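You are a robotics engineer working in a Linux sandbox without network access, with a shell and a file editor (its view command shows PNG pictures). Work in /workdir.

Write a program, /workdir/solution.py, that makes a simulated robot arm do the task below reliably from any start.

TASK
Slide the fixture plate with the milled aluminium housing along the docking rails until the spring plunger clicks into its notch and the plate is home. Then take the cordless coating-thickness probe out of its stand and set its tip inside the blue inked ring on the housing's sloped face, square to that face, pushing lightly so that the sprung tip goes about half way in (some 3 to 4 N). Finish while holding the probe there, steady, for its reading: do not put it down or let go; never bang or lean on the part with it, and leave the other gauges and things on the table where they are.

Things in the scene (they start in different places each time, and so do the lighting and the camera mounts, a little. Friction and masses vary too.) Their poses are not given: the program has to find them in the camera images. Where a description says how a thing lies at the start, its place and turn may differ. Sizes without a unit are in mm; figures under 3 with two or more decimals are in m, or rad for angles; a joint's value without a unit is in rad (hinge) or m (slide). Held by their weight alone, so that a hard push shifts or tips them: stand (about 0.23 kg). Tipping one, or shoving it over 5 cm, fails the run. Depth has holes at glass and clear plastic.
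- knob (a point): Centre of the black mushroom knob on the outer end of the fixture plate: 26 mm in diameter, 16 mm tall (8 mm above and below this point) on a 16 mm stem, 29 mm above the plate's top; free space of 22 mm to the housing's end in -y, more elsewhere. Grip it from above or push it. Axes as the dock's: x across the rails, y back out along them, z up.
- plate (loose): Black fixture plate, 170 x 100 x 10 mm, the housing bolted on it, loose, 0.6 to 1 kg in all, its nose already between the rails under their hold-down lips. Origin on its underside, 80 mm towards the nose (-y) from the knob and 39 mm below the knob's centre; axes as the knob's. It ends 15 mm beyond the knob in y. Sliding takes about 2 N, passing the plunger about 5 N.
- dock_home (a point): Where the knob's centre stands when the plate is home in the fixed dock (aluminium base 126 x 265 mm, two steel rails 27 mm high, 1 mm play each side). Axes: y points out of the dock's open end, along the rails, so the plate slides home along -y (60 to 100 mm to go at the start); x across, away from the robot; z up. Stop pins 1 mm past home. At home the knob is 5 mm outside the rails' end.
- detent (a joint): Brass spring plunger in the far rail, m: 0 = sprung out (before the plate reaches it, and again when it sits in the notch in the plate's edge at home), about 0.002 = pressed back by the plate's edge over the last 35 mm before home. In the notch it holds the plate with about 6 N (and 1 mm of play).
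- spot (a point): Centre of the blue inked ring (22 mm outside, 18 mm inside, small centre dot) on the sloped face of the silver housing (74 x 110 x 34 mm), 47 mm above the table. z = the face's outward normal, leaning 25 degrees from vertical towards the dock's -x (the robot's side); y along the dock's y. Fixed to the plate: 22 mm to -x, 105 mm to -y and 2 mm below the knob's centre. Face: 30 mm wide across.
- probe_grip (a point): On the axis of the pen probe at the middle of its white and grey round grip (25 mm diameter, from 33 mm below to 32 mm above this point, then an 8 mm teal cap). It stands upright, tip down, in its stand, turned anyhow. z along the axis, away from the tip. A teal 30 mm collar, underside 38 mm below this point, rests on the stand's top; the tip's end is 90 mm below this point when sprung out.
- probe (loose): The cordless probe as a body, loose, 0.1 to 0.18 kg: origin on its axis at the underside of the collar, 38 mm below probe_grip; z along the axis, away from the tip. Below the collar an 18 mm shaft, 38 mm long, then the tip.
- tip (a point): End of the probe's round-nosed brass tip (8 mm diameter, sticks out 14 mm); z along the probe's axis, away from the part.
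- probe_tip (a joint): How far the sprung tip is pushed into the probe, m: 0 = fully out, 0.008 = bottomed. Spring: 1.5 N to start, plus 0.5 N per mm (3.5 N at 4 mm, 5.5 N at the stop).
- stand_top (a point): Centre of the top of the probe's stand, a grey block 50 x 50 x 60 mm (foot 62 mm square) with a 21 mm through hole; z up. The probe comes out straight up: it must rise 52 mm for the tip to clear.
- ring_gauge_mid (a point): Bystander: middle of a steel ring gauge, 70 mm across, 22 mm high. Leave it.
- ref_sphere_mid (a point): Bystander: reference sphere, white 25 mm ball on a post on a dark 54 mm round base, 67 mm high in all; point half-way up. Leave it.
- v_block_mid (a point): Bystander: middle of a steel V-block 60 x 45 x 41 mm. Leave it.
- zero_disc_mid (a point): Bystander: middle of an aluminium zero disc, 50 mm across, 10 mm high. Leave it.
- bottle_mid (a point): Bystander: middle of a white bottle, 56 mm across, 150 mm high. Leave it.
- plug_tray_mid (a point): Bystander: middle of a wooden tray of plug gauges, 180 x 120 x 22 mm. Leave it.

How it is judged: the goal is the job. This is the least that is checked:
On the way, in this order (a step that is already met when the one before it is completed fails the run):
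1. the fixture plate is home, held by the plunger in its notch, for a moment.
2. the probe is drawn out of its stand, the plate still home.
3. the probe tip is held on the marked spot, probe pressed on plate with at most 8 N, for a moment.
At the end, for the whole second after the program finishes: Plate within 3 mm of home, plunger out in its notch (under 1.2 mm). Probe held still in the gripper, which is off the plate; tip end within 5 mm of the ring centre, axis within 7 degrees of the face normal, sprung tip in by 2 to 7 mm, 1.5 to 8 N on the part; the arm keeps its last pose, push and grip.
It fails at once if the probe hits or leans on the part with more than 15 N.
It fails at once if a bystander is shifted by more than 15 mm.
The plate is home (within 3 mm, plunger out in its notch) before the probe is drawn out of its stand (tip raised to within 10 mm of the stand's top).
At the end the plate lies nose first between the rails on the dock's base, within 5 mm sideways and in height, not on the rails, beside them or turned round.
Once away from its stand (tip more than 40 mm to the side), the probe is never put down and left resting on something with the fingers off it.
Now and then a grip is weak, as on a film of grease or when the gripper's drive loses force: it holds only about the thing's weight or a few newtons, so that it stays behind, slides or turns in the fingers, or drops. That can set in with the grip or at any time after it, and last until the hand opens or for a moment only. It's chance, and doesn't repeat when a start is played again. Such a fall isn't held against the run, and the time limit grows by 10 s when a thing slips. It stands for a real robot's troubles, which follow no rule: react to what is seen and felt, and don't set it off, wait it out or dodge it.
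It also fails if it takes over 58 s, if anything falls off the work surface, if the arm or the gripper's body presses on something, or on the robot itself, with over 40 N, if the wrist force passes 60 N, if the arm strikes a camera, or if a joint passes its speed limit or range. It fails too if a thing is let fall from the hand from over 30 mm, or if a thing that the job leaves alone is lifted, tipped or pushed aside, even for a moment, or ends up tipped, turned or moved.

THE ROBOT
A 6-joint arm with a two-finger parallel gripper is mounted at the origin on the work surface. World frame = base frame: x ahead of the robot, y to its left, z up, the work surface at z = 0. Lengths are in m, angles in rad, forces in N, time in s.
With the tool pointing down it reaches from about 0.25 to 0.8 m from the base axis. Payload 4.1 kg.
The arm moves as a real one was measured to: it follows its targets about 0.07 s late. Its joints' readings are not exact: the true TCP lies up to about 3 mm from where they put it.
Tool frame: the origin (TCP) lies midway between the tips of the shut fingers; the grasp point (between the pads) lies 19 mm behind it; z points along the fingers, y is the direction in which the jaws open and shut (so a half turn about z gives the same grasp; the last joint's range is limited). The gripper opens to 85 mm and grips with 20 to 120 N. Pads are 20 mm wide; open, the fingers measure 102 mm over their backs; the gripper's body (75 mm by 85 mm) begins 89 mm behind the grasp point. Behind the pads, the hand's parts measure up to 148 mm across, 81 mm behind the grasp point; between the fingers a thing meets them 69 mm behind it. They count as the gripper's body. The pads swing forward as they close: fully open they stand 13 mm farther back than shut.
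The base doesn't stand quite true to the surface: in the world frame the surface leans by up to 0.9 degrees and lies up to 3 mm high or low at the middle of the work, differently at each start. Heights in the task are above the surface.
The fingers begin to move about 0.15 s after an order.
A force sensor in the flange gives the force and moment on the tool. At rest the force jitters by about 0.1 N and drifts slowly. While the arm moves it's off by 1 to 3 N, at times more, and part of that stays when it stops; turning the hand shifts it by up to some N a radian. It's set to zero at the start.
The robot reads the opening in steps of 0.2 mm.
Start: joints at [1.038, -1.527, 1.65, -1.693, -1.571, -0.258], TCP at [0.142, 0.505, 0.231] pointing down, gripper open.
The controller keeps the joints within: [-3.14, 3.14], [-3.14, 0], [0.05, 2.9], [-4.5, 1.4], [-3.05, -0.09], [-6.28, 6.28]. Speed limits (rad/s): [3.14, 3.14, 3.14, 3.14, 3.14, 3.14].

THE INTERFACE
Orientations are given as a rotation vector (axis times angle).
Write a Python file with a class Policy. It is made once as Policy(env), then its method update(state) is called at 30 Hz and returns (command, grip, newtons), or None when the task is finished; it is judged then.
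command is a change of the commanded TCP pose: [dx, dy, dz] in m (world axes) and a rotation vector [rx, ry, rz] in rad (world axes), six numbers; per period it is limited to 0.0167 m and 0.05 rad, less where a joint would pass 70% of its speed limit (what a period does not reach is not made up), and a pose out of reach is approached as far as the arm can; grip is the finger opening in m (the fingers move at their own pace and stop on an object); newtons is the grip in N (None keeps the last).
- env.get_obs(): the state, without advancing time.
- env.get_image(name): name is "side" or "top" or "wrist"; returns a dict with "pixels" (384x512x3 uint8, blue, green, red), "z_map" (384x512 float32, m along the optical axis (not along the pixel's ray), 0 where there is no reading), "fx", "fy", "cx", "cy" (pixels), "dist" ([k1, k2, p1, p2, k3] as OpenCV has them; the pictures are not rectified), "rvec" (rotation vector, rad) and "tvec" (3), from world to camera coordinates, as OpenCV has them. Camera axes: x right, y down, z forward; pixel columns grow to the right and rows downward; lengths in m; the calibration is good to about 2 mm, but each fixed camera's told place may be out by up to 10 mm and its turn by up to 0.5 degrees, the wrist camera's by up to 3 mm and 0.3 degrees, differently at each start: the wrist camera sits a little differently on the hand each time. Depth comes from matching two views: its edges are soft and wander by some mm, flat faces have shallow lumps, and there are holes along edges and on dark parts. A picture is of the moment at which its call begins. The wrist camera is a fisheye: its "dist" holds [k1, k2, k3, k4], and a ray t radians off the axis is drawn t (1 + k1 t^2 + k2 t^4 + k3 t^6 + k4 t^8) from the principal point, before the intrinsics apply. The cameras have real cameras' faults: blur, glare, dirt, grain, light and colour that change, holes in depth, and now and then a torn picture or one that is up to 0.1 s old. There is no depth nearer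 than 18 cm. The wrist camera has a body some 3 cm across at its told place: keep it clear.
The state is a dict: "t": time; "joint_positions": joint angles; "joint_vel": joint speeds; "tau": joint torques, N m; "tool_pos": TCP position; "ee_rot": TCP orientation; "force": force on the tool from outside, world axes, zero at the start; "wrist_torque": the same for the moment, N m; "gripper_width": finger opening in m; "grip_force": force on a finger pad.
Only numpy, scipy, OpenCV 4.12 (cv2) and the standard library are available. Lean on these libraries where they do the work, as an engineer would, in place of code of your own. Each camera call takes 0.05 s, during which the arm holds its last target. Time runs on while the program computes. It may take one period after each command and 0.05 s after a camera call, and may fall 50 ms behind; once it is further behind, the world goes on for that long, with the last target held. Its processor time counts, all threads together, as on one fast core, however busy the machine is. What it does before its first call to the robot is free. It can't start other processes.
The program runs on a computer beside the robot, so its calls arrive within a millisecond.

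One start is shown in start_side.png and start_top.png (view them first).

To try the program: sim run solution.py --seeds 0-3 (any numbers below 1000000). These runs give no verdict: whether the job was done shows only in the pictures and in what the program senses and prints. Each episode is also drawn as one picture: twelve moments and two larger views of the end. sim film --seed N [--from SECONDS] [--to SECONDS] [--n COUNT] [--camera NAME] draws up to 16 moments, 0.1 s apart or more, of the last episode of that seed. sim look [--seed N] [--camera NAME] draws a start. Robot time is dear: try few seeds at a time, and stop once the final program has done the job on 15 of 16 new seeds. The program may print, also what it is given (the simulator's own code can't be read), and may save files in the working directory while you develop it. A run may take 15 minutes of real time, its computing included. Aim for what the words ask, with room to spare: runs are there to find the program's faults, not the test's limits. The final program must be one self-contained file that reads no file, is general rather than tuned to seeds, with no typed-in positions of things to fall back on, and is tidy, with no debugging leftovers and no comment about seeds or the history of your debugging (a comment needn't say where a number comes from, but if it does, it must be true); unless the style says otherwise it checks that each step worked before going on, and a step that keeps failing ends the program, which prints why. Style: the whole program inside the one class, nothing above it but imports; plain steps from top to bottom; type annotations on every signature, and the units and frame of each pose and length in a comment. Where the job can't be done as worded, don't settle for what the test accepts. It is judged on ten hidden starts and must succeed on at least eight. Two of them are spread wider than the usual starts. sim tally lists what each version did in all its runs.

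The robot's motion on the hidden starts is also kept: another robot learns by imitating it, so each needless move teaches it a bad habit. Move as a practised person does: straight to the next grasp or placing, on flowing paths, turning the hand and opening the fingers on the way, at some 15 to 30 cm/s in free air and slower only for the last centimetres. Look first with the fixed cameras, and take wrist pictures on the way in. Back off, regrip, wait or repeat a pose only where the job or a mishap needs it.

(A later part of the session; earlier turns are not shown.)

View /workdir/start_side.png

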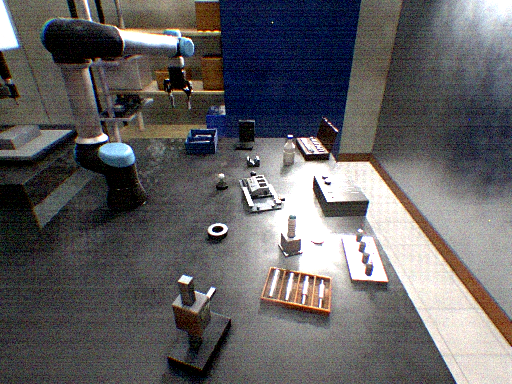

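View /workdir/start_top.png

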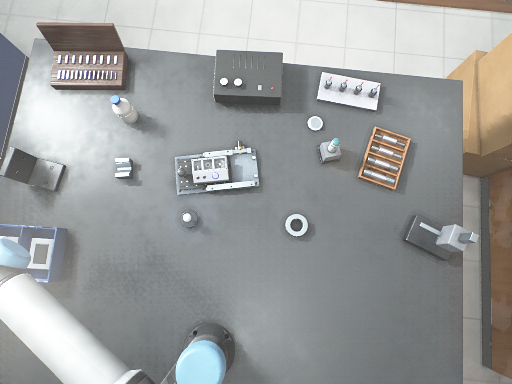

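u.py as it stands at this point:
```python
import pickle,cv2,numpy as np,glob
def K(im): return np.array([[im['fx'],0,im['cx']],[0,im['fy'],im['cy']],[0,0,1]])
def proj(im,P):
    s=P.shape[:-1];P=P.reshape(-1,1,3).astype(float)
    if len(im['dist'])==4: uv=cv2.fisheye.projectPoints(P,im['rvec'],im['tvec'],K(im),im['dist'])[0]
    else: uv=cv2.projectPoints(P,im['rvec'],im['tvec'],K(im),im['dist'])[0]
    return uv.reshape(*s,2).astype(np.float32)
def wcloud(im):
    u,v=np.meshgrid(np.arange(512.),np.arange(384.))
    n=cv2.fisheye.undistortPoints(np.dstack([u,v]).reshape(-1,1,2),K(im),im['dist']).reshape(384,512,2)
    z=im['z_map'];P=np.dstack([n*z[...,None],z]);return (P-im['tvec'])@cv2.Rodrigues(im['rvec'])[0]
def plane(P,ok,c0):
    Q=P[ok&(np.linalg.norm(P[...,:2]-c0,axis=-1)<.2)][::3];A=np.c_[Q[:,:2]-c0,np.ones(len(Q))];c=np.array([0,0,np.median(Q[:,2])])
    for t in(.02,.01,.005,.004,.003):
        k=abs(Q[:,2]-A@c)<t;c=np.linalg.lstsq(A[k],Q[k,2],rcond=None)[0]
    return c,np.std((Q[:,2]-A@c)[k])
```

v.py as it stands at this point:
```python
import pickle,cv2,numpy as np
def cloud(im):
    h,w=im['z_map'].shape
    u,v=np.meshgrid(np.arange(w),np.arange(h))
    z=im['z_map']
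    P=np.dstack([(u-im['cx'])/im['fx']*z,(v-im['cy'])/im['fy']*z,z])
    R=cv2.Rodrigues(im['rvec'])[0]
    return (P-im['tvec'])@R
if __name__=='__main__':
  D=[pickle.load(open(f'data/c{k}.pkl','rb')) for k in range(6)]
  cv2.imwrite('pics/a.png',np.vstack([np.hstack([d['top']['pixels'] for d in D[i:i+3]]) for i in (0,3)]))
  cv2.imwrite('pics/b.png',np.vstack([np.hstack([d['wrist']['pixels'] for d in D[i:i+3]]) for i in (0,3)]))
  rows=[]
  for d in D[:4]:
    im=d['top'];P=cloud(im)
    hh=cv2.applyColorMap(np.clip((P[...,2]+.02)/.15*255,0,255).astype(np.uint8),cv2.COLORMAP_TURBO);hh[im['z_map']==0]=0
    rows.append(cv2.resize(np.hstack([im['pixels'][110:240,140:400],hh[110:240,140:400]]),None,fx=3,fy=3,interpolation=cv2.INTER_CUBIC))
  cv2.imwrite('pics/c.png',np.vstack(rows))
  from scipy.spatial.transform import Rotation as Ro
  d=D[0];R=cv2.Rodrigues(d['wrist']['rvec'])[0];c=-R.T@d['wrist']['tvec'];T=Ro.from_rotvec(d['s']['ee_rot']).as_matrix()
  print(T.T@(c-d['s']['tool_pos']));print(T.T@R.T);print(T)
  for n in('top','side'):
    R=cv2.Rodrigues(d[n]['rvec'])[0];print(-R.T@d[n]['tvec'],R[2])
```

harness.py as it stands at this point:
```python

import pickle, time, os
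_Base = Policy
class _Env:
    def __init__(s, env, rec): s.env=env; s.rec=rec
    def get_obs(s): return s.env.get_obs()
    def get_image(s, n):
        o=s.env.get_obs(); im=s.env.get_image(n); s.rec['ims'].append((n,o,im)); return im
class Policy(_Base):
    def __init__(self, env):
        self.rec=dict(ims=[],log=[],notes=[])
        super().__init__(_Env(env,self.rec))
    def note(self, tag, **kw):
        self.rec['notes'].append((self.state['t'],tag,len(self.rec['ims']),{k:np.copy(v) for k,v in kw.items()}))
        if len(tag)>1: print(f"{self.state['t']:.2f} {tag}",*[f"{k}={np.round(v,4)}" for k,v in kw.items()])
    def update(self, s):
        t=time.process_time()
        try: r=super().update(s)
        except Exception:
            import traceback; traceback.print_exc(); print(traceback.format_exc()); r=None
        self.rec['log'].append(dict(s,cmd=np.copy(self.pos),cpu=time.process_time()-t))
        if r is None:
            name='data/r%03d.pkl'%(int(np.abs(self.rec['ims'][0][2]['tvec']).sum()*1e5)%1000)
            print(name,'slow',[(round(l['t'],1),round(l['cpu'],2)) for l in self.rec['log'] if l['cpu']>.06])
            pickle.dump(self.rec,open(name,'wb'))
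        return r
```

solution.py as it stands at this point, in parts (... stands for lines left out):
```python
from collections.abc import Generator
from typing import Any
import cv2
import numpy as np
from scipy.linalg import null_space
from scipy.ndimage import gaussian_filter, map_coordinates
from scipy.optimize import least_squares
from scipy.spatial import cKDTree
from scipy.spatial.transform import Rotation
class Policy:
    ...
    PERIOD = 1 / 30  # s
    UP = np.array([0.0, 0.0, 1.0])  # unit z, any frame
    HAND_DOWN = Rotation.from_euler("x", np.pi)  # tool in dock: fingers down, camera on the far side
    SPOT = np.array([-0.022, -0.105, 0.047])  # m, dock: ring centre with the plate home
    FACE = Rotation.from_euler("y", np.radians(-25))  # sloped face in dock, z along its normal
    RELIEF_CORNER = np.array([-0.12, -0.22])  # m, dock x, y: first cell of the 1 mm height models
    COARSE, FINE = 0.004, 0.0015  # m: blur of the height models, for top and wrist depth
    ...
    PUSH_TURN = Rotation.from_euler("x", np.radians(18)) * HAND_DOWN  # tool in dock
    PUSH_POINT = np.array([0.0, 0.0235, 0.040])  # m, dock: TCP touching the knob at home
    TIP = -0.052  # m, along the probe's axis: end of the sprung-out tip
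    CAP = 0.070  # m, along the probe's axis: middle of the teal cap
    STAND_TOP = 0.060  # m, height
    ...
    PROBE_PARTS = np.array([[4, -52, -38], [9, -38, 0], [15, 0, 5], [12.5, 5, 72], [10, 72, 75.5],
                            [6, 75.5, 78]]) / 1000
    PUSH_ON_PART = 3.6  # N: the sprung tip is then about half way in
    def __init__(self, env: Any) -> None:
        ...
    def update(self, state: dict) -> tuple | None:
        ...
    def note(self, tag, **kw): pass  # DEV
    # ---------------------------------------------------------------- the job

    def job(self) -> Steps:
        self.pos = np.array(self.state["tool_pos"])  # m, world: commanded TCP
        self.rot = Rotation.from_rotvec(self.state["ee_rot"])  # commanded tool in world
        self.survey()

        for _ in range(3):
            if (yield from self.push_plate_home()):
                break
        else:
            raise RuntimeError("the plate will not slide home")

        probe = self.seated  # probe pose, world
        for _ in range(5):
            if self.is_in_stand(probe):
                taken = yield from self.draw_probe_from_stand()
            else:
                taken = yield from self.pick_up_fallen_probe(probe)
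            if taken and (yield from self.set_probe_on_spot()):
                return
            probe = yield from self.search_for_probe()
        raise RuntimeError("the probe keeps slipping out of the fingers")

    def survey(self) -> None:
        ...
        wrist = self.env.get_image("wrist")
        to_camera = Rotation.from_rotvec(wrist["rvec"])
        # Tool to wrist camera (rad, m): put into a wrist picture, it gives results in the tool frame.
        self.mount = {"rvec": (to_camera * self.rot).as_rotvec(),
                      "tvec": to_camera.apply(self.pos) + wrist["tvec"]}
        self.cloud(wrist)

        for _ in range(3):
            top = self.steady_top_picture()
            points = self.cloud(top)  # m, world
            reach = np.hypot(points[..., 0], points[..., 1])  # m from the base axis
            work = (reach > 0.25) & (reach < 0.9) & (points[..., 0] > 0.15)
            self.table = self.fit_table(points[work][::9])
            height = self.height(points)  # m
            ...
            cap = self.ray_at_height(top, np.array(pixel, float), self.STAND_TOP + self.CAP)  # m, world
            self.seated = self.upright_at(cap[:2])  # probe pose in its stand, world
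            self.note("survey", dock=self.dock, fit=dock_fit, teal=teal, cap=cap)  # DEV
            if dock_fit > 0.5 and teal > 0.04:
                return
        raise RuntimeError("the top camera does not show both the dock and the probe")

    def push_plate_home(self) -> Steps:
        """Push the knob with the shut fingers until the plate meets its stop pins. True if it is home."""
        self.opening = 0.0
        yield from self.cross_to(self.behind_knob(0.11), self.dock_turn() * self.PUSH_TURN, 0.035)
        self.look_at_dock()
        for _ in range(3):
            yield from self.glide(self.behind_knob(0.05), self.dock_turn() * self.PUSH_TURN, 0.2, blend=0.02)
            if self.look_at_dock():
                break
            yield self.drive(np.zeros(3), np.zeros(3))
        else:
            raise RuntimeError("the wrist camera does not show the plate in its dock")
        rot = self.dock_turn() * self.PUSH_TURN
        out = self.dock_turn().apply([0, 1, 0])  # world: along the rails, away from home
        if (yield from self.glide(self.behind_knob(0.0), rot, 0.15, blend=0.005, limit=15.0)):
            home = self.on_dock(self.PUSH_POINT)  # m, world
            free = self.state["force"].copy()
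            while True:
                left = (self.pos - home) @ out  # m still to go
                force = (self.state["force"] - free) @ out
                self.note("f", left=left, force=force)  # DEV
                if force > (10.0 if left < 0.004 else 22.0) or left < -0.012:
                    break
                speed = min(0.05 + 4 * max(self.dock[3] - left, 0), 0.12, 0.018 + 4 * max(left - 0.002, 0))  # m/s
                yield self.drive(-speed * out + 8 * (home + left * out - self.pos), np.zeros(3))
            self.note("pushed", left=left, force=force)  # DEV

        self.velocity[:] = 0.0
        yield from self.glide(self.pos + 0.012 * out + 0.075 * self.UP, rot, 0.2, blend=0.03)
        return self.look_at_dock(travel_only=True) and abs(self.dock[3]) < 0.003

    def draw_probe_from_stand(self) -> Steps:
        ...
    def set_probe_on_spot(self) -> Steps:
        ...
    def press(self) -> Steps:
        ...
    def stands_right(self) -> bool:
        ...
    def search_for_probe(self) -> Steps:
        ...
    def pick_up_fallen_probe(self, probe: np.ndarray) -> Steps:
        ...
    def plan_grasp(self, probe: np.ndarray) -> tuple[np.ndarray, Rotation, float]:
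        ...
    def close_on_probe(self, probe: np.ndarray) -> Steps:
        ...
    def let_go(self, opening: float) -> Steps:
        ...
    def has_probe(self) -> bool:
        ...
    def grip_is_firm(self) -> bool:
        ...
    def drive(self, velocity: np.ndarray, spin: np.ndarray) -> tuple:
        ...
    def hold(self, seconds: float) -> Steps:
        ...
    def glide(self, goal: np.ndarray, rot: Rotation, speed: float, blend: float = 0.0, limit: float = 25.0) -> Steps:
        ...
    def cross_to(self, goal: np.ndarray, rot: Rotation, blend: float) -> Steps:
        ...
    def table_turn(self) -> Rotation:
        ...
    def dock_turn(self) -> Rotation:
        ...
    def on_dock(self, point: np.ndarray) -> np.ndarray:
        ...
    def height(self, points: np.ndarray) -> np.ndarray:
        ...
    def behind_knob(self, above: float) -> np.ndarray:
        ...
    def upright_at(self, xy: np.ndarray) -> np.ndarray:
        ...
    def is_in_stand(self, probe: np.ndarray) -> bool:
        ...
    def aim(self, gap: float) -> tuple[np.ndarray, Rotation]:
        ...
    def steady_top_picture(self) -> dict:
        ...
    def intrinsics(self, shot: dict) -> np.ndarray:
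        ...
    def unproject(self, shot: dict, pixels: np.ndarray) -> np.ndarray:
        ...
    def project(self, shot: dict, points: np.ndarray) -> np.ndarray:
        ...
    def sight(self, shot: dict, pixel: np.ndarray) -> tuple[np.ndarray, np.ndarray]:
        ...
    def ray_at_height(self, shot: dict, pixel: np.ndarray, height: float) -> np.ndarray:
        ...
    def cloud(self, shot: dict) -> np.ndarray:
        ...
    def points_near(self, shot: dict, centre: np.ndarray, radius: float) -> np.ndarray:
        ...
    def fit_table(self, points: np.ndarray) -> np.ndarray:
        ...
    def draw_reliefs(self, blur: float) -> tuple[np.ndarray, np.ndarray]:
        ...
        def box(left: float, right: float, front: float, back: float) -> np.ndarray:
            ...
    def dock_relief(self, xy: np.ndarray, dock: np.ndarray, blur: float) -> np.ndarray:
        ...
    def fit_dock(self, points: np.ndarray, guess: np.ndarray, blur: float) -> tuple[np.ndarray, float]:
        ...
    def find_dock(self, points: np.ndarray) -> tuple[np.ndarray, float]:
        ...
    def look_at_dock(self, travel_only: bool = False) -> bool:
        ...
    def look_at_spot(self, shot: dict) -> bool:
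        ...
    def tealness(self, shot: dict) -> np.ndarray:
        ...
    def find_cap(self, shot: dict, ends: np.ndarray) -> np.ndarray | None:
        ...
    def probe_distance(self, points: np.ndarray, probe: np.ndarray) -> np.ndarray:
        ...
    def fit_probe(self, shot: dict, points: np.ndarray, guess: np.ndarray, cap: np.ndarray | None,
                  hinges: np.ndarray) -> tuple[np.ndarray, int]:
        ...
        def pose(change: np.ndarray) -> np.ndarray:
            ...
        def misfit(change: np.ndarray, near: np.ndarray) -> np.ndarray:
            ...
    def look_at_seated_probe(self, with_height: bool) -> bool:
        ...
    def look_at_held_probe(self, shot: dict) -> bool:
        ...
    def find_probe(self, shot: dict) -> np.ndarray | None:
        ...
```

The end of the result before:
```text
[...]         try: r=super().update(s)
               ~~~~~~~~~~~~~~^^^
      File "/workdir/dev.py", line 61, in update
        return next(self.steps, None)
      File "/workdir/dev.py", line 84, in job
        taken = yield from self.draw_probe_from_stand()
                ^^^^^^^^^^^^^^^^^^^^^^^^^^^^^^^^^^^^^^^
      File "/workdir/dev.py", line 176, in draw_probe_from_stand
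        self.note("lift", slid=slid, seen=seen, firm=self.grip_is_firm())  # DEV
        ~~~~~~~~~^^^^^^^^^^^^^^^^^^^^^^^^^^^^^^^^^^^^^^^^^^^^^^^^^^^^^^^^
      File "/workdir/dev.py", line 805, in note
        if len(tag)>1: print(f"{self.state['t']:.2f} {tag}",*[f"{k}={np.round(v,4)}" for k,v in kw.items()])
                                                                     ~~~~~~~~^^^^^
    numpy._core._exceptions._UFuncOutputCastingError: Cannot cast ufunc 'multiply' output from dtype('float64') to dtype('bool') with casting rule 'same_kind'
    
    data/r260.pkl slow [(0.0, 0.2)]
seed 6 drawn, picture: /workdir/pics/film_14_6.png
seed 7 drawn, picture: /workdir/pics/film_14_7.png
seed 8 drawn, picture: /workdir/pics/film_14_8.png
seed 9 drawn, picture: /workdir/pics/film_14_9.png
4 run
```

```bash
cd /workdir; python3 - <<'E'
s=open('harness.py').read()
s=s.replace("np.round(v,4)","np.round(np.asarray(v,float),4).tolist()").replace("traceback.print_exc(); ","")
s=s.replace("""'data/r%03d.pkl'%(int(np.abs(self.rec['ims'][0][2]['tvec']).sum()*1e5)%1000)""","""'data/r%04d.pkl'%(int(np.abs(self.rec['ims'][1][2]['tvec']).sum()*1e5)%10000)""")
open('harness.py','w').write(s)
s=open('solution.py').read()
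s=s.replace('''        for _ in range(3):
            if (yield from self.push_plate_home()):''','''        for stop_force in (11.0, 17.0, 23.0):  # N
            if (yield from self.push_plate_home(stop_force)):''')
s=s.replace('''def push_plate_home(self) -> Steps:
        """Push the knob with the shut fingers until the plate meets its stop pins. True if it is home."""''','''def push_plate_home(self, stop_force: float) -> Steps:
        """Push the knob with the shut fingers until the stop pins resist with `stop_force` (N). True if home."""''')
s=s.replace("(10.0 if left < 0.004 else 22.0)","(stop_force if left < 0.003 else 25.0)").replace("abs(self.dock[3]) < 0.003","self.dock[3] < 0.0018")
open('solution.py','w').write(s)
E
rm data/r*; cat solution.py harness.py > dev.py; sim run dev.py --seeds 8-11
```

```text
seed 8: ran (13.13 s, 0.12 s of it while the program computed)
  peaks (forces smoothed over 0.04 s; joint_speed as a share of its limit): {'wrist_N': 11.98, 'joint_speed': 0.23}
  printed:
    0.00 survey dock=[0.5683, 0.0387, 0.1358, 0.074] fit=0.85 teal=0.2268 cap=[0.422, -0.2305, 0.1377]
    2.32 dock dock=[0.5681, 0.0439, 0.1511, 0.0771] share=0.9029 h=-0.0006
    2.73 dock dock=[0.5681, 0.0446, 0.1471, 0.0766] share=0.8777 h=-0.0005
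    4.68 pushed left=-0.0029 force=11.201
    4.98 dock dock=[0.5672, 0.0451, 0.1405, -0.0003] share=0.8837 h=-0.0007
    6.30 seated guess=[0.4192, -0.2222, 0.0597] probe=[0.4213, -0.2238, 0.064] count=186.0
    6.62 seated guess=[0.4203, -0.2255, 0.0595] probe=[0.4213, -0.2257, 0.0608] count=716.0
    7.83 held collar=[0.0008, -0.0012, 0.0124] tip=[0.0016, -0.0012, 0.0644] tilt=0.8685 count=364.0 cap=[233.7238, 278.222]
    8.18 held collar=[0.0006, -0.0013, 0.0119] tip=[0.0013, -0.0013, 0.0638] tilt=0.7262 count=375.0 cap=[233.5833, 278.322]
    8.18 lift slid=-0.0005 seen=1.0 firm=1.0
    8.80 held collar=[0.0006, -0.0013, 0.0121] tip=[0.0011, -0.0013, 0.0641] tilt=0.6239 count=388.0 cap=[233.7231, 278.0326]
    9.32 held collar=[0.0002, -0.0013, 0.0118] tip=[-0.0001, -0.0013, 0.0638] tilt=-0.3206 count=385.0 cap=[234.064, 277.7681]
    9.40 ring score=0.8181 shift=[-0.0025, -0.001, -0.0004]
    9.70 held collar=[0.0005, -0.001, 0.0115] tip=[0.0005, -0.001, 0.0635] tilt=-0.0134 count=385.0 cap=[233.9625, 277.6523]
    9.78 ring score=0.9063 shift=[-0.0, -0.0, 0.0003]
    11.78 pressed gap=-0.0043 felt=3.5867 sprung=3.9009 push=3.7438 touch=0.0005
    11.78 held collar=[0.0003, -0.001, 0.0117] tip=[0.0003, -0.001, 0.0637] tilt=-0.0318 count=379.0 cap=[233.8764, 277.7507]
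    Tip 0.3 mm from the ring's centre, 4.5 mm in, axis 0.3 degrees off square.
    data/r8640.pkl slow [(0.0, 0.18)]
seed 9: ran (14.11 s, 0.12 s of it while the program computed)
  peaks (forces smoothed over 0.04 s; joint_speed as a share of its limit): {'wrist_N': 13.42, 'joint_speed': 0.22}
  printed:
    0.00 survey dock=[0.6471, -0.0084, 0.1223, 0.0952] fit=0.778 teal=0.1419 cap=[0.4721, 0.219, 0.1273]
    2.59 dock dock=[0.6389, -0.0149, 0.1467, 0.0976] share=0.9069 h=0.0008
    3.04 dock dock=[0.6384, -0.0152, 0.1449, 0.0976] share=0.8814 h=0.0003
    5.12 pushed left=-0.0021 force=12.7965
    5.42 dock dock=[0.6367, -0.0144, 0.1365, -0.0005] share=0.8946 h=-0.0003
    6.47 seated guess=[0.4591, 0.21, 0.0602] probe=[0.4591, 0.2101, 0.0603] count=157.0
    6.76 seated guess=[0.4613, 0.2164, 0.0609] probe=[0.4616, 0.2161, 0.0612] count=725.0
    7.97 held collar=[0.0002, 0.0013, 0.0129] tip=[-0.0001, 0.0013, 0.0649] tilt=-0.2935 count=376.0 cap=[238.3146, 276.4863]
    8.32 held collar=[0.0001, 0.0012, 0.013] tip=[-0.0, 0.0012, 0.065] tilt=-0.1591 count=405.0 cap=[238.3075, 276.3457]
    8.32 lift slid=0.0001 seen=1.0 firm=1.0
    9.61 held collar=[0.0002, 0.0009, 0.0128] tip=[0.0003, 0.0009, 0.0648] tilt=0.0212 count=415.0 cap=[238.0864, 276.7998]
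    10.09 held collar=[0.0002, 0.0011, 0.0134] tip=[0.0002, 0.0011, 0.0654] tilt=-0.0379 count=416.0 cap=[238.425, 276.4484]
    10.18 ring score=0.7648 shift=[-0.0025, -0.001, 0.0022]
    10.44 held collar=[0.0003, 0.001, 0.0133] tip=[0.0002, 0.001, 0.0653] tilt=-0.116 count=432.0 cap=[238.1413, 276.3375]
    10.53 ring score=0.8841 shift=[-0.0005, -0.0, -0.0003]
    12.76 pressed gap=-0.0063 felt=4.3573 sprung=3.8988 push=4.1281 touch=-0.0016
    12.76 held collar=[0.0002, 0.0011, 0.0141] tip=[0.0004, 0.0011, 0.0661] tilt=0.2132 count=440.0 cap=[238.2944, 276.4972]
    Tip 0.2 mm from the ring's centre, 7.1 mm in, axis 0.4 degrees off square.
    data/r0352.pkl slow [(0.0, 0.19)]
seed 10: ran (13.07 s, 0.12 s of it while the program computed)
  peaks (forces smoothed over 0.04 s; joint_speed as a share of its limit): {'wrist_N': 13.45, 'joint_speed': 0.29}
  printed:
    0.00 survey dock=[0.5889, 0.1235, -0.1931, 0.0651] fit=0.7729 teal=0.214 cap=[0.5056, -0.1279, 0.126]
    2.33 dock dock=[0.5887, 0.1264, -0.1642, 0.0659] share=0.9263 h=0.0048
    2.67 dock dock=[0.5889, 0.1255, -0.1684, 0.0662] share=0.9046 h=0.0044
    4.69 pushed left=-0.0057 force=12.3633
    5.03 dock dock=[0.5874, 0.1253, -0.1672, 0.0001] share=0.8974 h=0.0043
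    6.17 seated guess=[0.506, -0.1256, 0.0638] probe=[0.5059, -0.1245, 0.0646] count=509.0
    6.42 seated guess=[0.5059, -0.1239, 0.0637] probe=[0.5058, -0.1238, 0.0638] count=655.0
    7.64 held collar=[-0.0003, -0.0017, 0.013] tip=[-0.0014, -0.0017, 0.065] tilt=-1.1387 count=398.0 cap=[232.7311, 276.0473]
    7.99 held collar=[-0.0002, -0.0017, 0.0129] tip=[-0.0011, -0.0017, 0.0649] tilt=-0.9354 count=399.0 cap=[232.8433, 275.928]
    7.99 lift slid=-0.0001 seen=1.0 firm=1.0
    8.54 held collar=[-0.0002, -0.002, 0.0138] tip=[-0.0008, -0.002, 0.0658] tilt=-0.6466 count=425.0 cap=[232.8248, 275.7069]
    9.03 held collar=[-0.0002, -0.0018, 0.0135] tip=[-0.0008, -0.0018, 0.0655] tilt=-0.6486 count=417.0 cap=[233.0386, 275.7741]
    9.11 ring score=0.75 shift=[-0.0025, -0.0015, 0.0013]
    9.38 held collar=[-0.0001, -0.0017, 0.0138] tip=[-0.0006, -0.0017, 0.0658] tilt=-0.5489 count=422.0 cap=[232.998, 275.627]
    9.46 ring score=0.867 shift=[0.0, 0.0005, -0.0002]
    11.72 pressed gap=-0.0063 felt=3.5282 sprung=4.2505 push=3.8893 touch=-0.0009
    11.72 held collar=[-0.0002, -0.0019, 0.0146] tip=[-0.0003, -0.0019, 0.0666] tilt=-0.1626 count=450.0 cap=[232.9251, 275.67]
    Tip 0.3 mm from the ring's centre, 7.2 mm in, axis 0.4 degrees off square.
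    data/r4219.pkl slow [(0.0, 0.19)]
seed 11: ran (12.6 s, 0.12 s of it while the program computed)
  peaks (forces smoothed over 0.04 s; joint_speed as a share of its limit): {'wrist_N': 13.58, 'joint_speed': 0.25}
  printed:
    0.00 survey dock=[0.5039, 0.1777, -0.2265, 0.0975] fit=0.7994 teal=0.0401 cap=[0.3319, 0.2455, 0.1284]
    1.92 dock dock=[0.5153, 0.1768, -0.2256, 0.0977] share=0.9146 h=-0.0036
    2.33 dock dock=[0.515, 0.1772, -0.2295, 0.0975] share=0.8851 h=-0.0039
    4.42 pushed left=-0.0022 force=12.2768
    4.72 dock dock=[0.5137, 0.1768, -0.2332, 0.0002] share=0.8777 h=-0.0044
    5.53 seated guess=[0.3409, 0.2501, 0.054] probe=[0.3424, 0.2491, 0.0553] count=589.0
    5.82 seated guess=[0.3419, 0.2495, 0.0542] probe=[0.3427, 0.2487, 0.0549] count=685.0
    7.07 held collar=[0.0005, 0.0007, 0.013] tip=[0.0013, 0.0007, 0.065] tilt=0.8925 count=370.0 cap=[236.5593, 277.7029]
    7.42 held collar=[0.0004, 0.0005, 0.0128] tip=[0.001, 0.0005, 0.0648] tilt=0.7058 count=406.0 cap=[236.4549, 277.8136]
    7.42 lift slid=-0.0002 seen=1.0 firm=1.0
    8.00 held collar=[0.0003, 0.0006, 0.0124] tip=[0.0006, 0.0006, 0.0644] tilt=0.3305 count=402.0 cap=[236.5282, 277.7681]
    8.52 held collar=[0.0001, 0.0008, 0.0119] tip=[0.0002, 0.0008, 0.0639] tilt=0.0765 count=403.0 cap=[236.8711, 277.9395]
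    8.60 ring score=0.8077 shift=[-0.0015, -0.002, 0.0003]
    8.90 held collar=[0.0002, 0.0008, 0.0118] tip=[0.0003, 0.0008, 0.0638] tilt=0.1436 count=403.0 cap=[236.8064, 278.0321]
    8.98 ring score=0.9276 shift=[0.0, 0.0, -0.0003]
    11.25 pressed gap=-0.0066 felt=4.0223 sprung=4.7559 push=4.3891 touch=-0.0001
    11.25 held collar=[0.0002, 0.0007, 0.0119] tip=[0.0003, 0.0007, 0.0639] tilt=0.1254 count=405.0 cap=[236.984, 278.1152]
    Tip 0.1 mm from the ring's centre, 6.8 mm in, axis 0.1 degrees off square.
    data/r1789.pkl slow [(0.0, 0.19)]
seed 8 drawn, picture: /workdir/pics/film_18_8.png
seed 9 drawn, picture: /workdir/pics/film_18_9.png
seed 10 drawn, picture: /workdir/pics/film_18_10.png
seed 11 drawn, picture: /workdir/pics/film_18_11.png
4 run
```

```bash
cd /workdir; cat > t6.py <<'E'
from u import *
import sys
for f in sys.argv[1:]:
    d=pickle.load(open(f,'rb'));print(f)
    N=[(t,k) for t,g,n,k in d['notes'] if g=='p']
    print(' '.join(f"{k['gap']*1e3:.1f}:{k['force']:.1f}({k['touch']*1e3:.1f})" for t,k in N))
    from scipy.spatial.transform import Rotation as R
    n=-R.from_rotvec(d['log'][-1]['ee_rot']).apply([0,0,1]);e=d['log'][-1]['tool_pos']
    print('pre',' '.join(f"{(l['tool_pos']-e)@n*1e3:.1f}:{l['force']@n:.1f}" for l in d['log'] if N[0][0]-.8<l['t']<N[0][0]))
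E
python3 t6.py data/r*.pkl; python3 - <<'E'
from u import *
from v import cloud
d=pickle.load(open('data/r1789.pkl','rb'));T=[i for n,o,i in d['ims'] if n=='top'];r=[]
for im in T:
    P=cloud(im);hh=cv2.applyColorMap(np.clip((P[...,2]+.02)/.25*255,0,255).astype(np.uint8),cv2.COLORMAP_TURBO);hh[im['z_map']==0]=0
    r.append(np.vstack([im['pixels'],hh]))
cv2.imwrite('pics/a.png',np.hstack(r))
E
```

View /workdir/pics/a.png

View /workdir/pics/film_18_11.png

```text
data/r0352.pkl
6.4:0.1(7.7) 6.1:0.2(7.4) 5.8:0.3(7.0) 5.4:-0.3(7.0) 5.1:-0.1(7.0) 4.8:0.5(7.0) 4.4:-0.1(7.0) 4.1:-0.1(7.0) 3.8:-0.1(7.0) 3.4:-0.1(7.0) 3.1:-0.1(7.0) 2.8:0.3(7.0) 2.4:0.1(7.0) 2.1:-0.6(7.0) 1.8:-0.2(7.0) 1.4:-0.3(7.0) 1.1:-0.5(7.0) 0.8:-0.4(7.0) 0.4:-0.8(7.0) 0.1:-0.8(7.0) -0.2:-0.4(7.0) -0.6:-0.4(7.0) -0.9:-0.3(7.0) -1.2:-0.1(0.1) -1.6:0.3(-0.2) -1.9:1.3(-0.6) -2.2:1.6(-0.9) -2.5:1.5(-1.2) -2.8:1.4(-1.6) -3.1:1.9(-1.6) -3.4:2.2(-1.6) -3.8:2.2(-1.6) -4.1:2.5(-1.6) -4.4:2.5(-1.6) -4.7:2.2(-1.6) -5.1:2.8(-1.6) -5.4:2.9(-1.6) -5.7:3.7(-1.6) -6.0:3.5(-1.6) -6.2:4.0(-1.6) -6.3:3.9(-1.6) -6.3:4.2(-1.6) -6.3:4.0(-1.6) -6.3:3.8(-1.6) -6.3:4.1(-1.6) -6.3:3.9(-1.6) -6.3:4.1(-1.6) -6.3:4.0(-1.6) -6.3:4.2(-1.6)
pre 52.9:-0.5 49.7:-0.9 46.4:-0.8 43.1:0.1 37.2:-0.4 35.6:0.6 33.6:0.1 31.5:-1.4 29.5:-1.1 27.5:-0.6 25.5:-1.0 23.5:0.4 21.5:-0.0 19.5:-0.3 17.6:0.2 16.0:-1.1 15.0:-1.1 14.4:-0.4 14.0:-0.4 13.7:-0.7 13.3:-0.6 13.0:-0.0
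data/r1789.pkl
6.5:-0.2(7.8) 6.2:0.1(7.5) 5.9:0.1(7.5) 5.5:0.1(7.5) 5.2:0.4(6.5) 4.9:1.0(6.2) 4.5:0.7(5.9) 4.2:0.4(5.5) 3.9:1.0(5.2) 3.5:1.2(5.2) 3.2:1.3(5.2) 2.9:1.2(4.2) 2.5:0.8(4.2) 2.2:0.9(4.2) 1.9:0.4(4.2) 1.5:0.5(4.2) 1.2:0.6(4.2) 0.9:0.8(4.2) 0.6:0.8(4.2) 0.2:0.3(4.2) -0.1:1.5(4.2) -0.4:2.3(0.9) -0.7:1.9(0.6) -1.1:1.9(0.2) -1.4:2.1(-0.1) -1.7:2.2(-0.1) -2.0:2.2(-0.1) -2.4:2.4(-0.1) -2.7:2.3(-0.1) -3.0:2.3(-0.1) -3.4:2.8(-0.1) -3.7:2.8(-0.1) -4.0:3.5(-0.1) -4.4:3.5(-0.1) -4.7:3.1(-0.1) -5.0:3.5(-0.1) -5.3:3.4(-0.1) -5.7:3.7(-0.1) -6.0:3.9(-0.1) -6.3:4.3(-0.1) -6.5:3.9(-0.1) -6.6:4.5(-0.1) -6.6:4.5(-0.1) -6.6:4.4(-0.1) -6.6:4.7(-0.1) -6.6:4.4(-0.1) -6.6:4.4(-0.1) -6.6:4.6(-0.1) -6.6:4.6(-0.1) -6.6:4.7(-0.1)
pre 53.4:0.5 50.1:0.5 46.8:0.2 43.5:-0.2 37.7:0.5 36.1:0.5 34.0:0.7 32.0:0.2 29.9:0.0 27.9:-0.0 25.9:0.3 23.9:0.2 21.9:-0.3 20.0:-0.5 18.1:-0.2 16.5:-1.1 15.4:-0.6 14.8:0.1 14.4:0.3 14.0:-0.1 13.7:-0.2 13.4:-0.2
data/r4219.pkl
6.8:-1.3(8.1) 6.5:-1.3(8.1) 6.1:-1.5(8.1) 5.8:-1.8(8.1) 5.5:-1.8(8.1) 5.1:-1.7(8.1) 4.8:-1.9(8.1) 4.5:-1.6(8.1) 4.1:-1.9(8.1) 3.8:-2.3(8.1) 3.5:-1.6(8.1) 3.1:-2.1(4.5) 2.8:-2.6(4.5) 2.5:-2.3(4.5) 2.1:-2.3(4.5) 1.8:-2.2(4.5) 1.5:-2.4(2.8) 1.1:-2.1(2.5) 0.8:-1.8(2.1) 0.5:-2.1(1.8) 0.1:-1.8(1.5) -0.2:-1.2(1.1) -0.5:-0.8(0.8) -0.9:-0.7(0.5) -1.2:0.1(0.1) -1.5:0.9(-0.2) -1.8:1.0(-0.5) -2.1:0.8(-0.9) -2.4:1.3(-0.9) -2.8:1.1(-0.9) -3.1:1.0(-0.9) -3.4:1.7(-0.9) -3.8:1.5(-0.9) -4.1:1.4(-0.9) -4.4:1.1(-0.9) -4.7:1.2(-0.9) -5.1:1.4(-0.9) -5.4:2.0(-0.9) -5.7:2.0(-0.9) -6.0:1.8(-0.9) -6.2:1.8(-0.9) -6.3:2.0(-0.9) -6.3:2.0(-0.9) -6.3:2.1(-0.9) -6.3:2.1(-0.9) -6.3:2.0(-0.9) -6.3:2.1(-0.9) -6.3:2.1(-0.9) -6.3:1.9(-0.9) -6.3:2.1(-0.9)
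pre 53.6:-2.3 50.5:-2.8 47.2:-2.8 43.8:-2.2 37.9:-2.0 36.3:-1.6 34.2:-1.8 32.1:-2.3 30.1:-2.2 28.1:-1.2 26.1:-1.6 24.1:-1.2 22.1:-1.6 20.1:-1.5 18.2:-1.9 16.5:-2.2 15.3:-1.7 14.7:-1.7 14.4:-1.4 14.0:-1.2 13.7:-1.4 13.4:-1.7
data/r8640.pkl
6.2:-3.1(7.5) 5.9:-3.2(7.5) 5.5:-2.9(7.5) 5.2:-3.4(7.5) 4.9:-2.7(7.5) 4.5:-3.1(7.5) 4.2:-2.9(5.5) 3.9:-2.7(5.2) 3.5:-2.3(4.9) 3.2:-2.5(4.5) 2.9:-2.8(4.2) 2.5:-3.2(4.2) 2.2:-3.5(4.2) 1.9:-3.2(4.2) 1.5:-3.1(4.2) 1.2:-3.6(4.2) 0.9:-3.1(4.2) 0.5:-2.3(4.2) 0.2:-1.1(1.5) -0.1:-0.9(1.2) -0.4:-0.7(0.9) -0.7:-0.8(0.5) -1.1:-1.1(0.5) -1.4:-1.0(0.5) -1.7:-0.6(0.5) -2.0:-0.9(0.5) -2.4:-0.5(0.5) -2.7:0.1(0.5) -3.0:0.1(0.5) -3.3:0.1(0.5) -3.7:0.0(0.5) -4.0:0.0(0.5) -4.2:0.0(0.5) -4.2:0.1(0.5) -4.3:0.3(0.5) -4.3:0.2(0.5) -4.3:0.2(0.5) -4.3:0.2(0.5) -4.3:-0.0(0.5) -4.3:0.4(0.5) -4.3:0.3(0.5) -4.3:0.2(0.5)
pre 50.7:-2.3 47.4:-2.1 44.0:-2.7 40.7:-2.4 34.7:-1.6 33.2:-1.7 31.1:-3.3 29.1:-3.5 27.0:-3.4 25.0:-2.7 23.0:-3.1 21.0:-2.8 19.0:-3.1 17.1:-2.1 15.2:-3.3 13.7:-4.0 12.6:-3.1 12.1:-3.2 11.7:-2.8 11.4:-2.3 11.1:-3.4 10.8:-3.1
```

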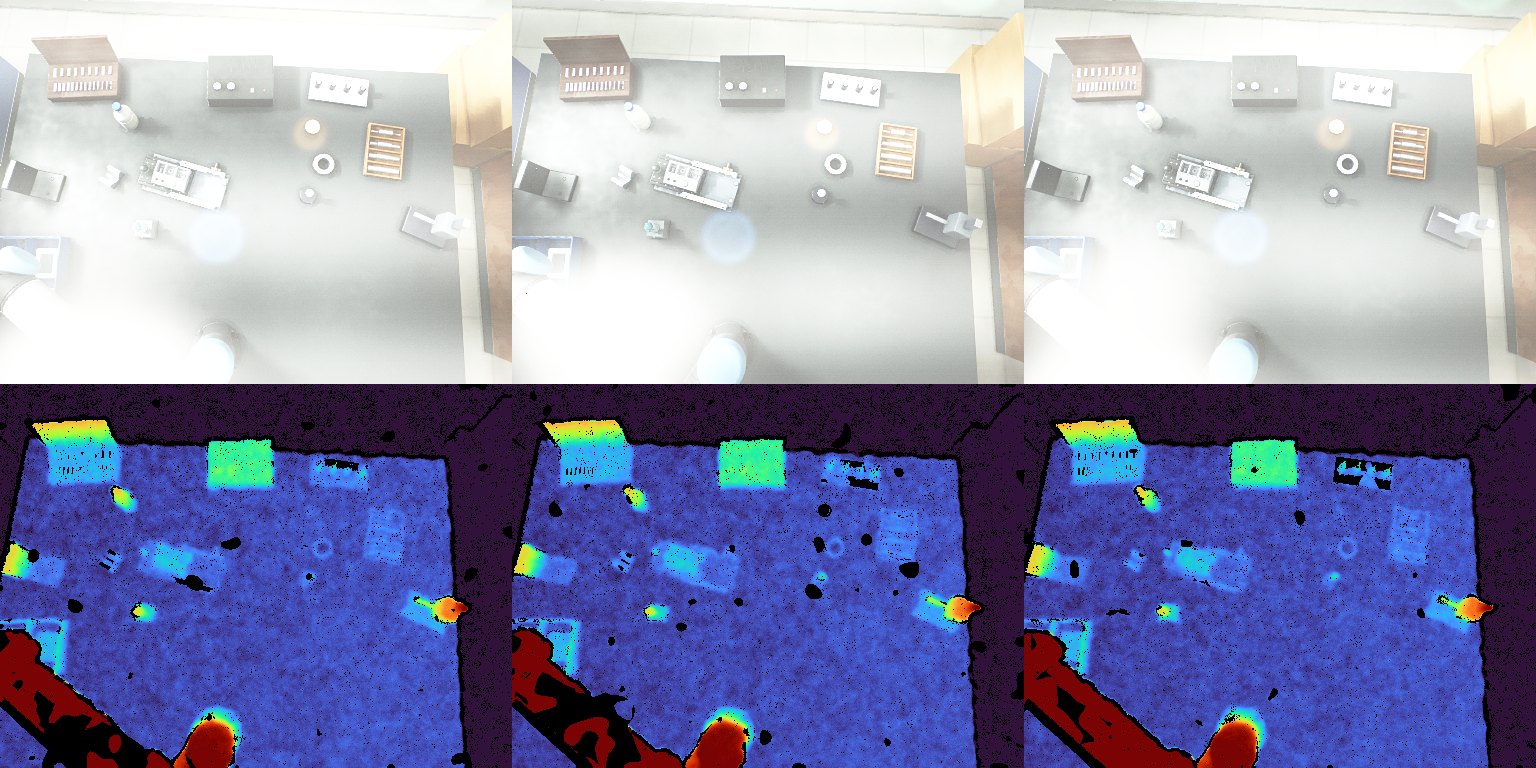

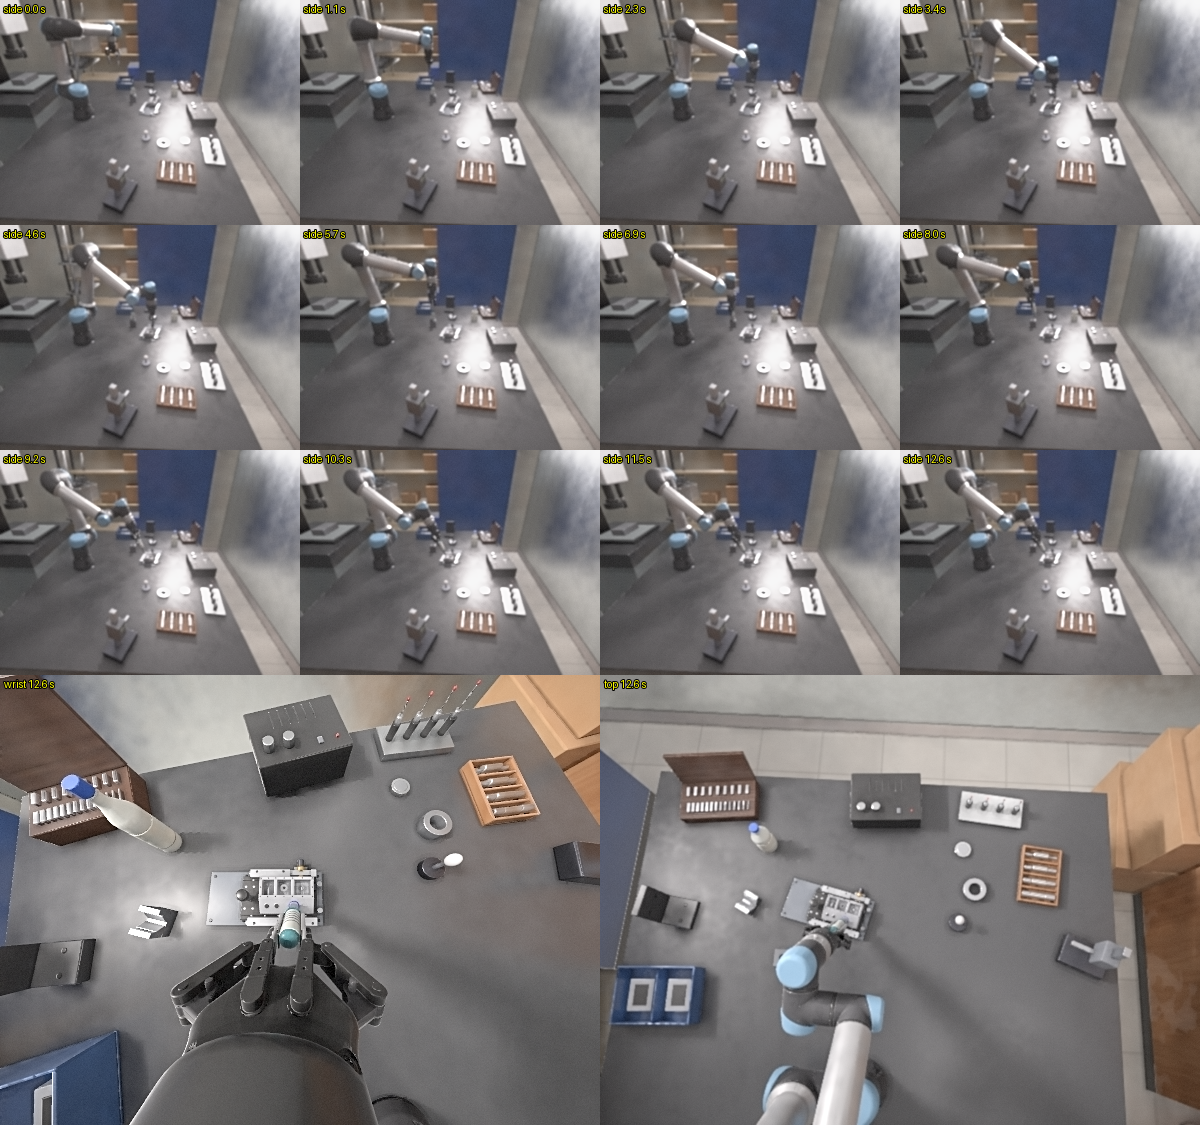

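```bash
cd /workdir; cat > t7.py <<'E'
import pickle,glob,numpy as np,cv2,solution
from scipy.ndimage import label
class E:
    def get_image(s,n): s.i+=1;return s.T[s.i%len(s.T)]
for f in sorted(glob.glob('data/*')):
    d=pickle.load(open(f,'rb'));e=E();e.i=0
    e.T=[i for n,o,i in d['ims'] if n=='top'] if f[5]=='r' else [d[k] for k in('top','top2') if k in d]
    p=solution.Policy(e);top=p.steady_top_picture();P=p.cloud(top);r=np.hypot(P[...,0],P[...,1]);work=(r>.25)&(r<.9)&(P[...,0]>.15)
    p.table=p.fit_table(P[work][::9]);H=p.height(P);work&=cv2.dilate((H>.19).astype(np.uint8),np.ones((13,13)))==0
    L,n=label(cv2.morphologyEx((work&(H>.09)).astype(np.uint8),cv2.MORPH_CLOSE,np.ones((5,5))));teal=cv2.GaussianBlur(p.tealness(top),(0,0),2);print(f)
    for i in range(1,n+1):
        m=(L==i)&work
        if m.sum()<8: continue
        pk=np.percentile(H[m],90);xy=np.median(P[m&(H>pk-.015)][:,:2],0);rad=np.linalg.norm(P[...,:2]-xy,axis=-1)
        prof=[np.median(H[work&(rad>=a)&(rad<a+.008)]) if (work&(rad>=a)&(rad<a+.008)).any() else -1 for a in np.arange(0,.064,.008)]
        print('  ',xy.round(3),m.sum(),round(pk,3),round(teal[m].max(),3),(np.array(prof)*1e3).round())
E
python3 t7.py
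```

```text
data/c0.pkl
   [0.831 0.015] 32 0.094 0.006 [92. 85. 80. 78. 78. 73. 75. 74.]
   [0.737 0.317] 187 0.135 0.011 [133. 109.  76.  25.   3.  -0.   1.   1.]
   [ 0.657 -0.244] 88 0.134 0.222 [120.  80.  56.  31.   4.   0.  -0.   0.]
   [ 0.395 -0.637] 486 0.167 0.032 [ 54. 131. 121.  38.  34.  32.  28.  15.]
   [0.501 0.634] 332 0.141 0.059 [88. 69. 59. 29. 21. 20. 19. 16.]
data/c1.pkl
   [ 0.818 -0.004] 13 0.092 0.002 [91. 85. 79. 76. 75. 73. 74. 74.]
   [0.714 0.327] 196 0.145 0.042 [144. 113.  82.  40.   2.  -0.   0.  -0.]
   [0.475 0.633] 412 0.139 0.024 [127.  87.  83.  73.  41.  21.  11.   5.]
   [ 0.478 -0.312] 69 0.133 0.229 [130.  79.  51.  13.   0.   0.   1.   1.]
   [ 0.392 -0.641] 475 0.169 0.008 [ 99. 128. 109.  87.  33.  31.  25.  20.]
data/c2.pkl
   [0.697 0.385] 227 0.146 0.107 [147. 126.  87.  34.   1.   1.   1.   1.]
   [ 0.491 -0.322] 65 0.13 0.204 [125.  82.  57.  28.   7.   3.   3.   0.]
   [0.48  0.653] 380 0.137 0.007 [105.  87.  72.  49.  27.  23.  20.  14.]
   [ 0.387 -0.623] 471 0.166 0.021 [109. 123. 112.  56.  34.  29.  27.  17.]
data/c3.pkl
   [0.703 0.304] 216 0.146 0.024 [147. 118.  64.  31.   2.  -0.  -1.   1.]
   [0.509 0.627] 123 0.116 0.0 [75. 50. 25. 19. 19. 18. 15. 13.]
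   [ 0.391 -0.633] 451 0.165 0.014 [ 70. 126.  99.  40.  32.  28.  29.  22.]
   [0.358 0.254] 100 0.131 0.205 [126.  89.  48.  16.   3.   2.  -1.  -1.]
data/c4.pkl
   [0.814 0.001] 37 0.094 0.004 [93. 87. 80. 78. 75. 75. 74. 74.]
   [0.81 0.05] 20 0.093 0.001 [90. 85. 77. 76. 75. 70. 71. 31.]
   [0.715 0.342] 221 0.142 0.001 [142. 112.  99.  52.   3.   1.  -1.  -1.]
   [0.474 0.644] 316 0.14 0.012 [ 55.  62.  58. 100.  28.  21.  15.   6.]
   [ 0.496 -0.343] 69 0.133 0.232 [119.  74.  53.  21.   6.   2.   0.  -1.]
   [ 0.379 -0.637] 443 0.166 0.008 [ 80. 122. 103.  62.  29.  29.  28.  18.]
data/c5.pkl
   [0.815 0.   ] 14 0.093 0.0 [90. 81. 77. 75. 75. 72. 75. 75.]
   [0.813 0.05 ] 14 0.093 0.0 [89. 83. 77. 77. 76. 65. 48. 38.]
   [0.673 0.327] 191 0.144 0.015 [145. 111.  69.  11.   2.   1.   0.   0.]
   [ 0.495 -0.245] 74 0.133 0.201 [130.  85.  57.  32.   4.   1.   1.   0.]
   [ 0.386 -0.635] 471 0.168 0.007 [ 63. 126. 124.  67.  29.  29.  26.  17.]
   [0.49 0.63] 328 0.134 0.0 [87. 81. 65. 48. 25. 22. 19. 14.]
data/r0352.pkl
   [0.831 0.012] 15 0.092 0.001 [91. 82. 77. 76. 75. 72. 74. 74.]
   [0.828 0.055] 12 0.092 0.004 [90. 85. 78. 75. 73. 55. 53. 27.]
   [0.667 0.311] 199 0.143 0.005 [146. 119.  84.  31.   2.   2.   2.   2.]
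   [0.499 0.643] 459 0.14 0.024 [119.  85.  78.  68.  32.  20.  17.   8.]
   [ 0.403 -0.631] 462 0.165 0.011 [ 60. 128. 115.  59.  31.  29.  27.  26.]
   [0.472 0.215] 84 0.13 0.142 [127.  90.  57.  22.   6.   1.  -1.  -1.]
data/r1789.pkl
   [0.8  0.01] 10 0.092 0.0 [90. 81. 78. 77. 73. 72. 73. 72.]
   [0.689 0.349] 206 0.139 0.02 [140. 117.  92.  32.   0.  -0.  -1.  -2.]
   [0.458 0.639] 467 0.138 0.005 [104.  77.  78.  72.  56.  19.  15.   7.]
   [ 0.382 -0.634] 407 0.165 0.002 [ 81. 117.  94.  35.  32.  31.  27.  21.]
   [0.329 0.244] 79 0.133 0.04 [127.  79.  55.  28.   5.   1.   0.  -0.]
data/r4219.pkl
   [0.714 0.304] 213 0.141 0.089 [143. 116.  91.  34.   1.   1.   1.   0.]
   [0.502 0.635] 263 0.138 0.024 [82. 65. 35. 22. 20. 18. 19. 16.]
   [ 0.504 -0.122] 56 0.133 0.215 [129.  83.  54.  31.  10.   1.  -0.  -1.]
   [ 0.384 -0.636] 419 0.168 0.005 [ 74. 124.  64.  35.  32.  31.  27.  26.]
data/r8640.pkl
   [0.691 0.297] 215 0.143 0.002 [146. 118.  60.  10.   0.   1.   0.   0.]
   [ 0.388 -0.64 ] 442 0.164 0.023 [ 64. 118. 104.  36.  32.  30.  28.  22.]
   [0.489 0.626] 221 0.121 0.014 [92. 88. 84. 35. 21. 20. 18.  6.]
   [ 0.422 -0.228] 101 0.134 0.227 [133. 108.  65.  34.   9.   3.   1.   0.]
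data/w6192.pkl
   [0.699 0.347] 183 0.137 0.015 [134. 108.  73.  28.   3.   0.   0.   1.]
   [0.465 0.641] 306 0.139 0.004 [116.  93.  83.  79.  32.  19.  16.   8.]
   [ 0.458 -0.348] 46 0.127 0.238 [108.  64.  52.  34.   9.   4.  -0.  -1.]
   [ 0.394 -0.639] 442 0.168 0.038 [ 67. 124. 115.  46.  32.  29.  25.  22.]
data/w6539.pkl
   [0.666 0.317] 202 0.146 0.018 [142. 113.  74.  27.   2.   1.  -0.   1.]
   [0.489 0.629] 125 0.133 0.024 [123. 119.  24.  22.  17.  14.  16.  12.]
   [ 0.455 -0.369] 70 0.131 0.208 [126.  85.  57.  18.   2.   1.  -0.  -1.]
   [ 0.392 -0.64 ] 435 0.166 0.035 [112. 132. 114.  64.  31.  29.  25.  21.]
```

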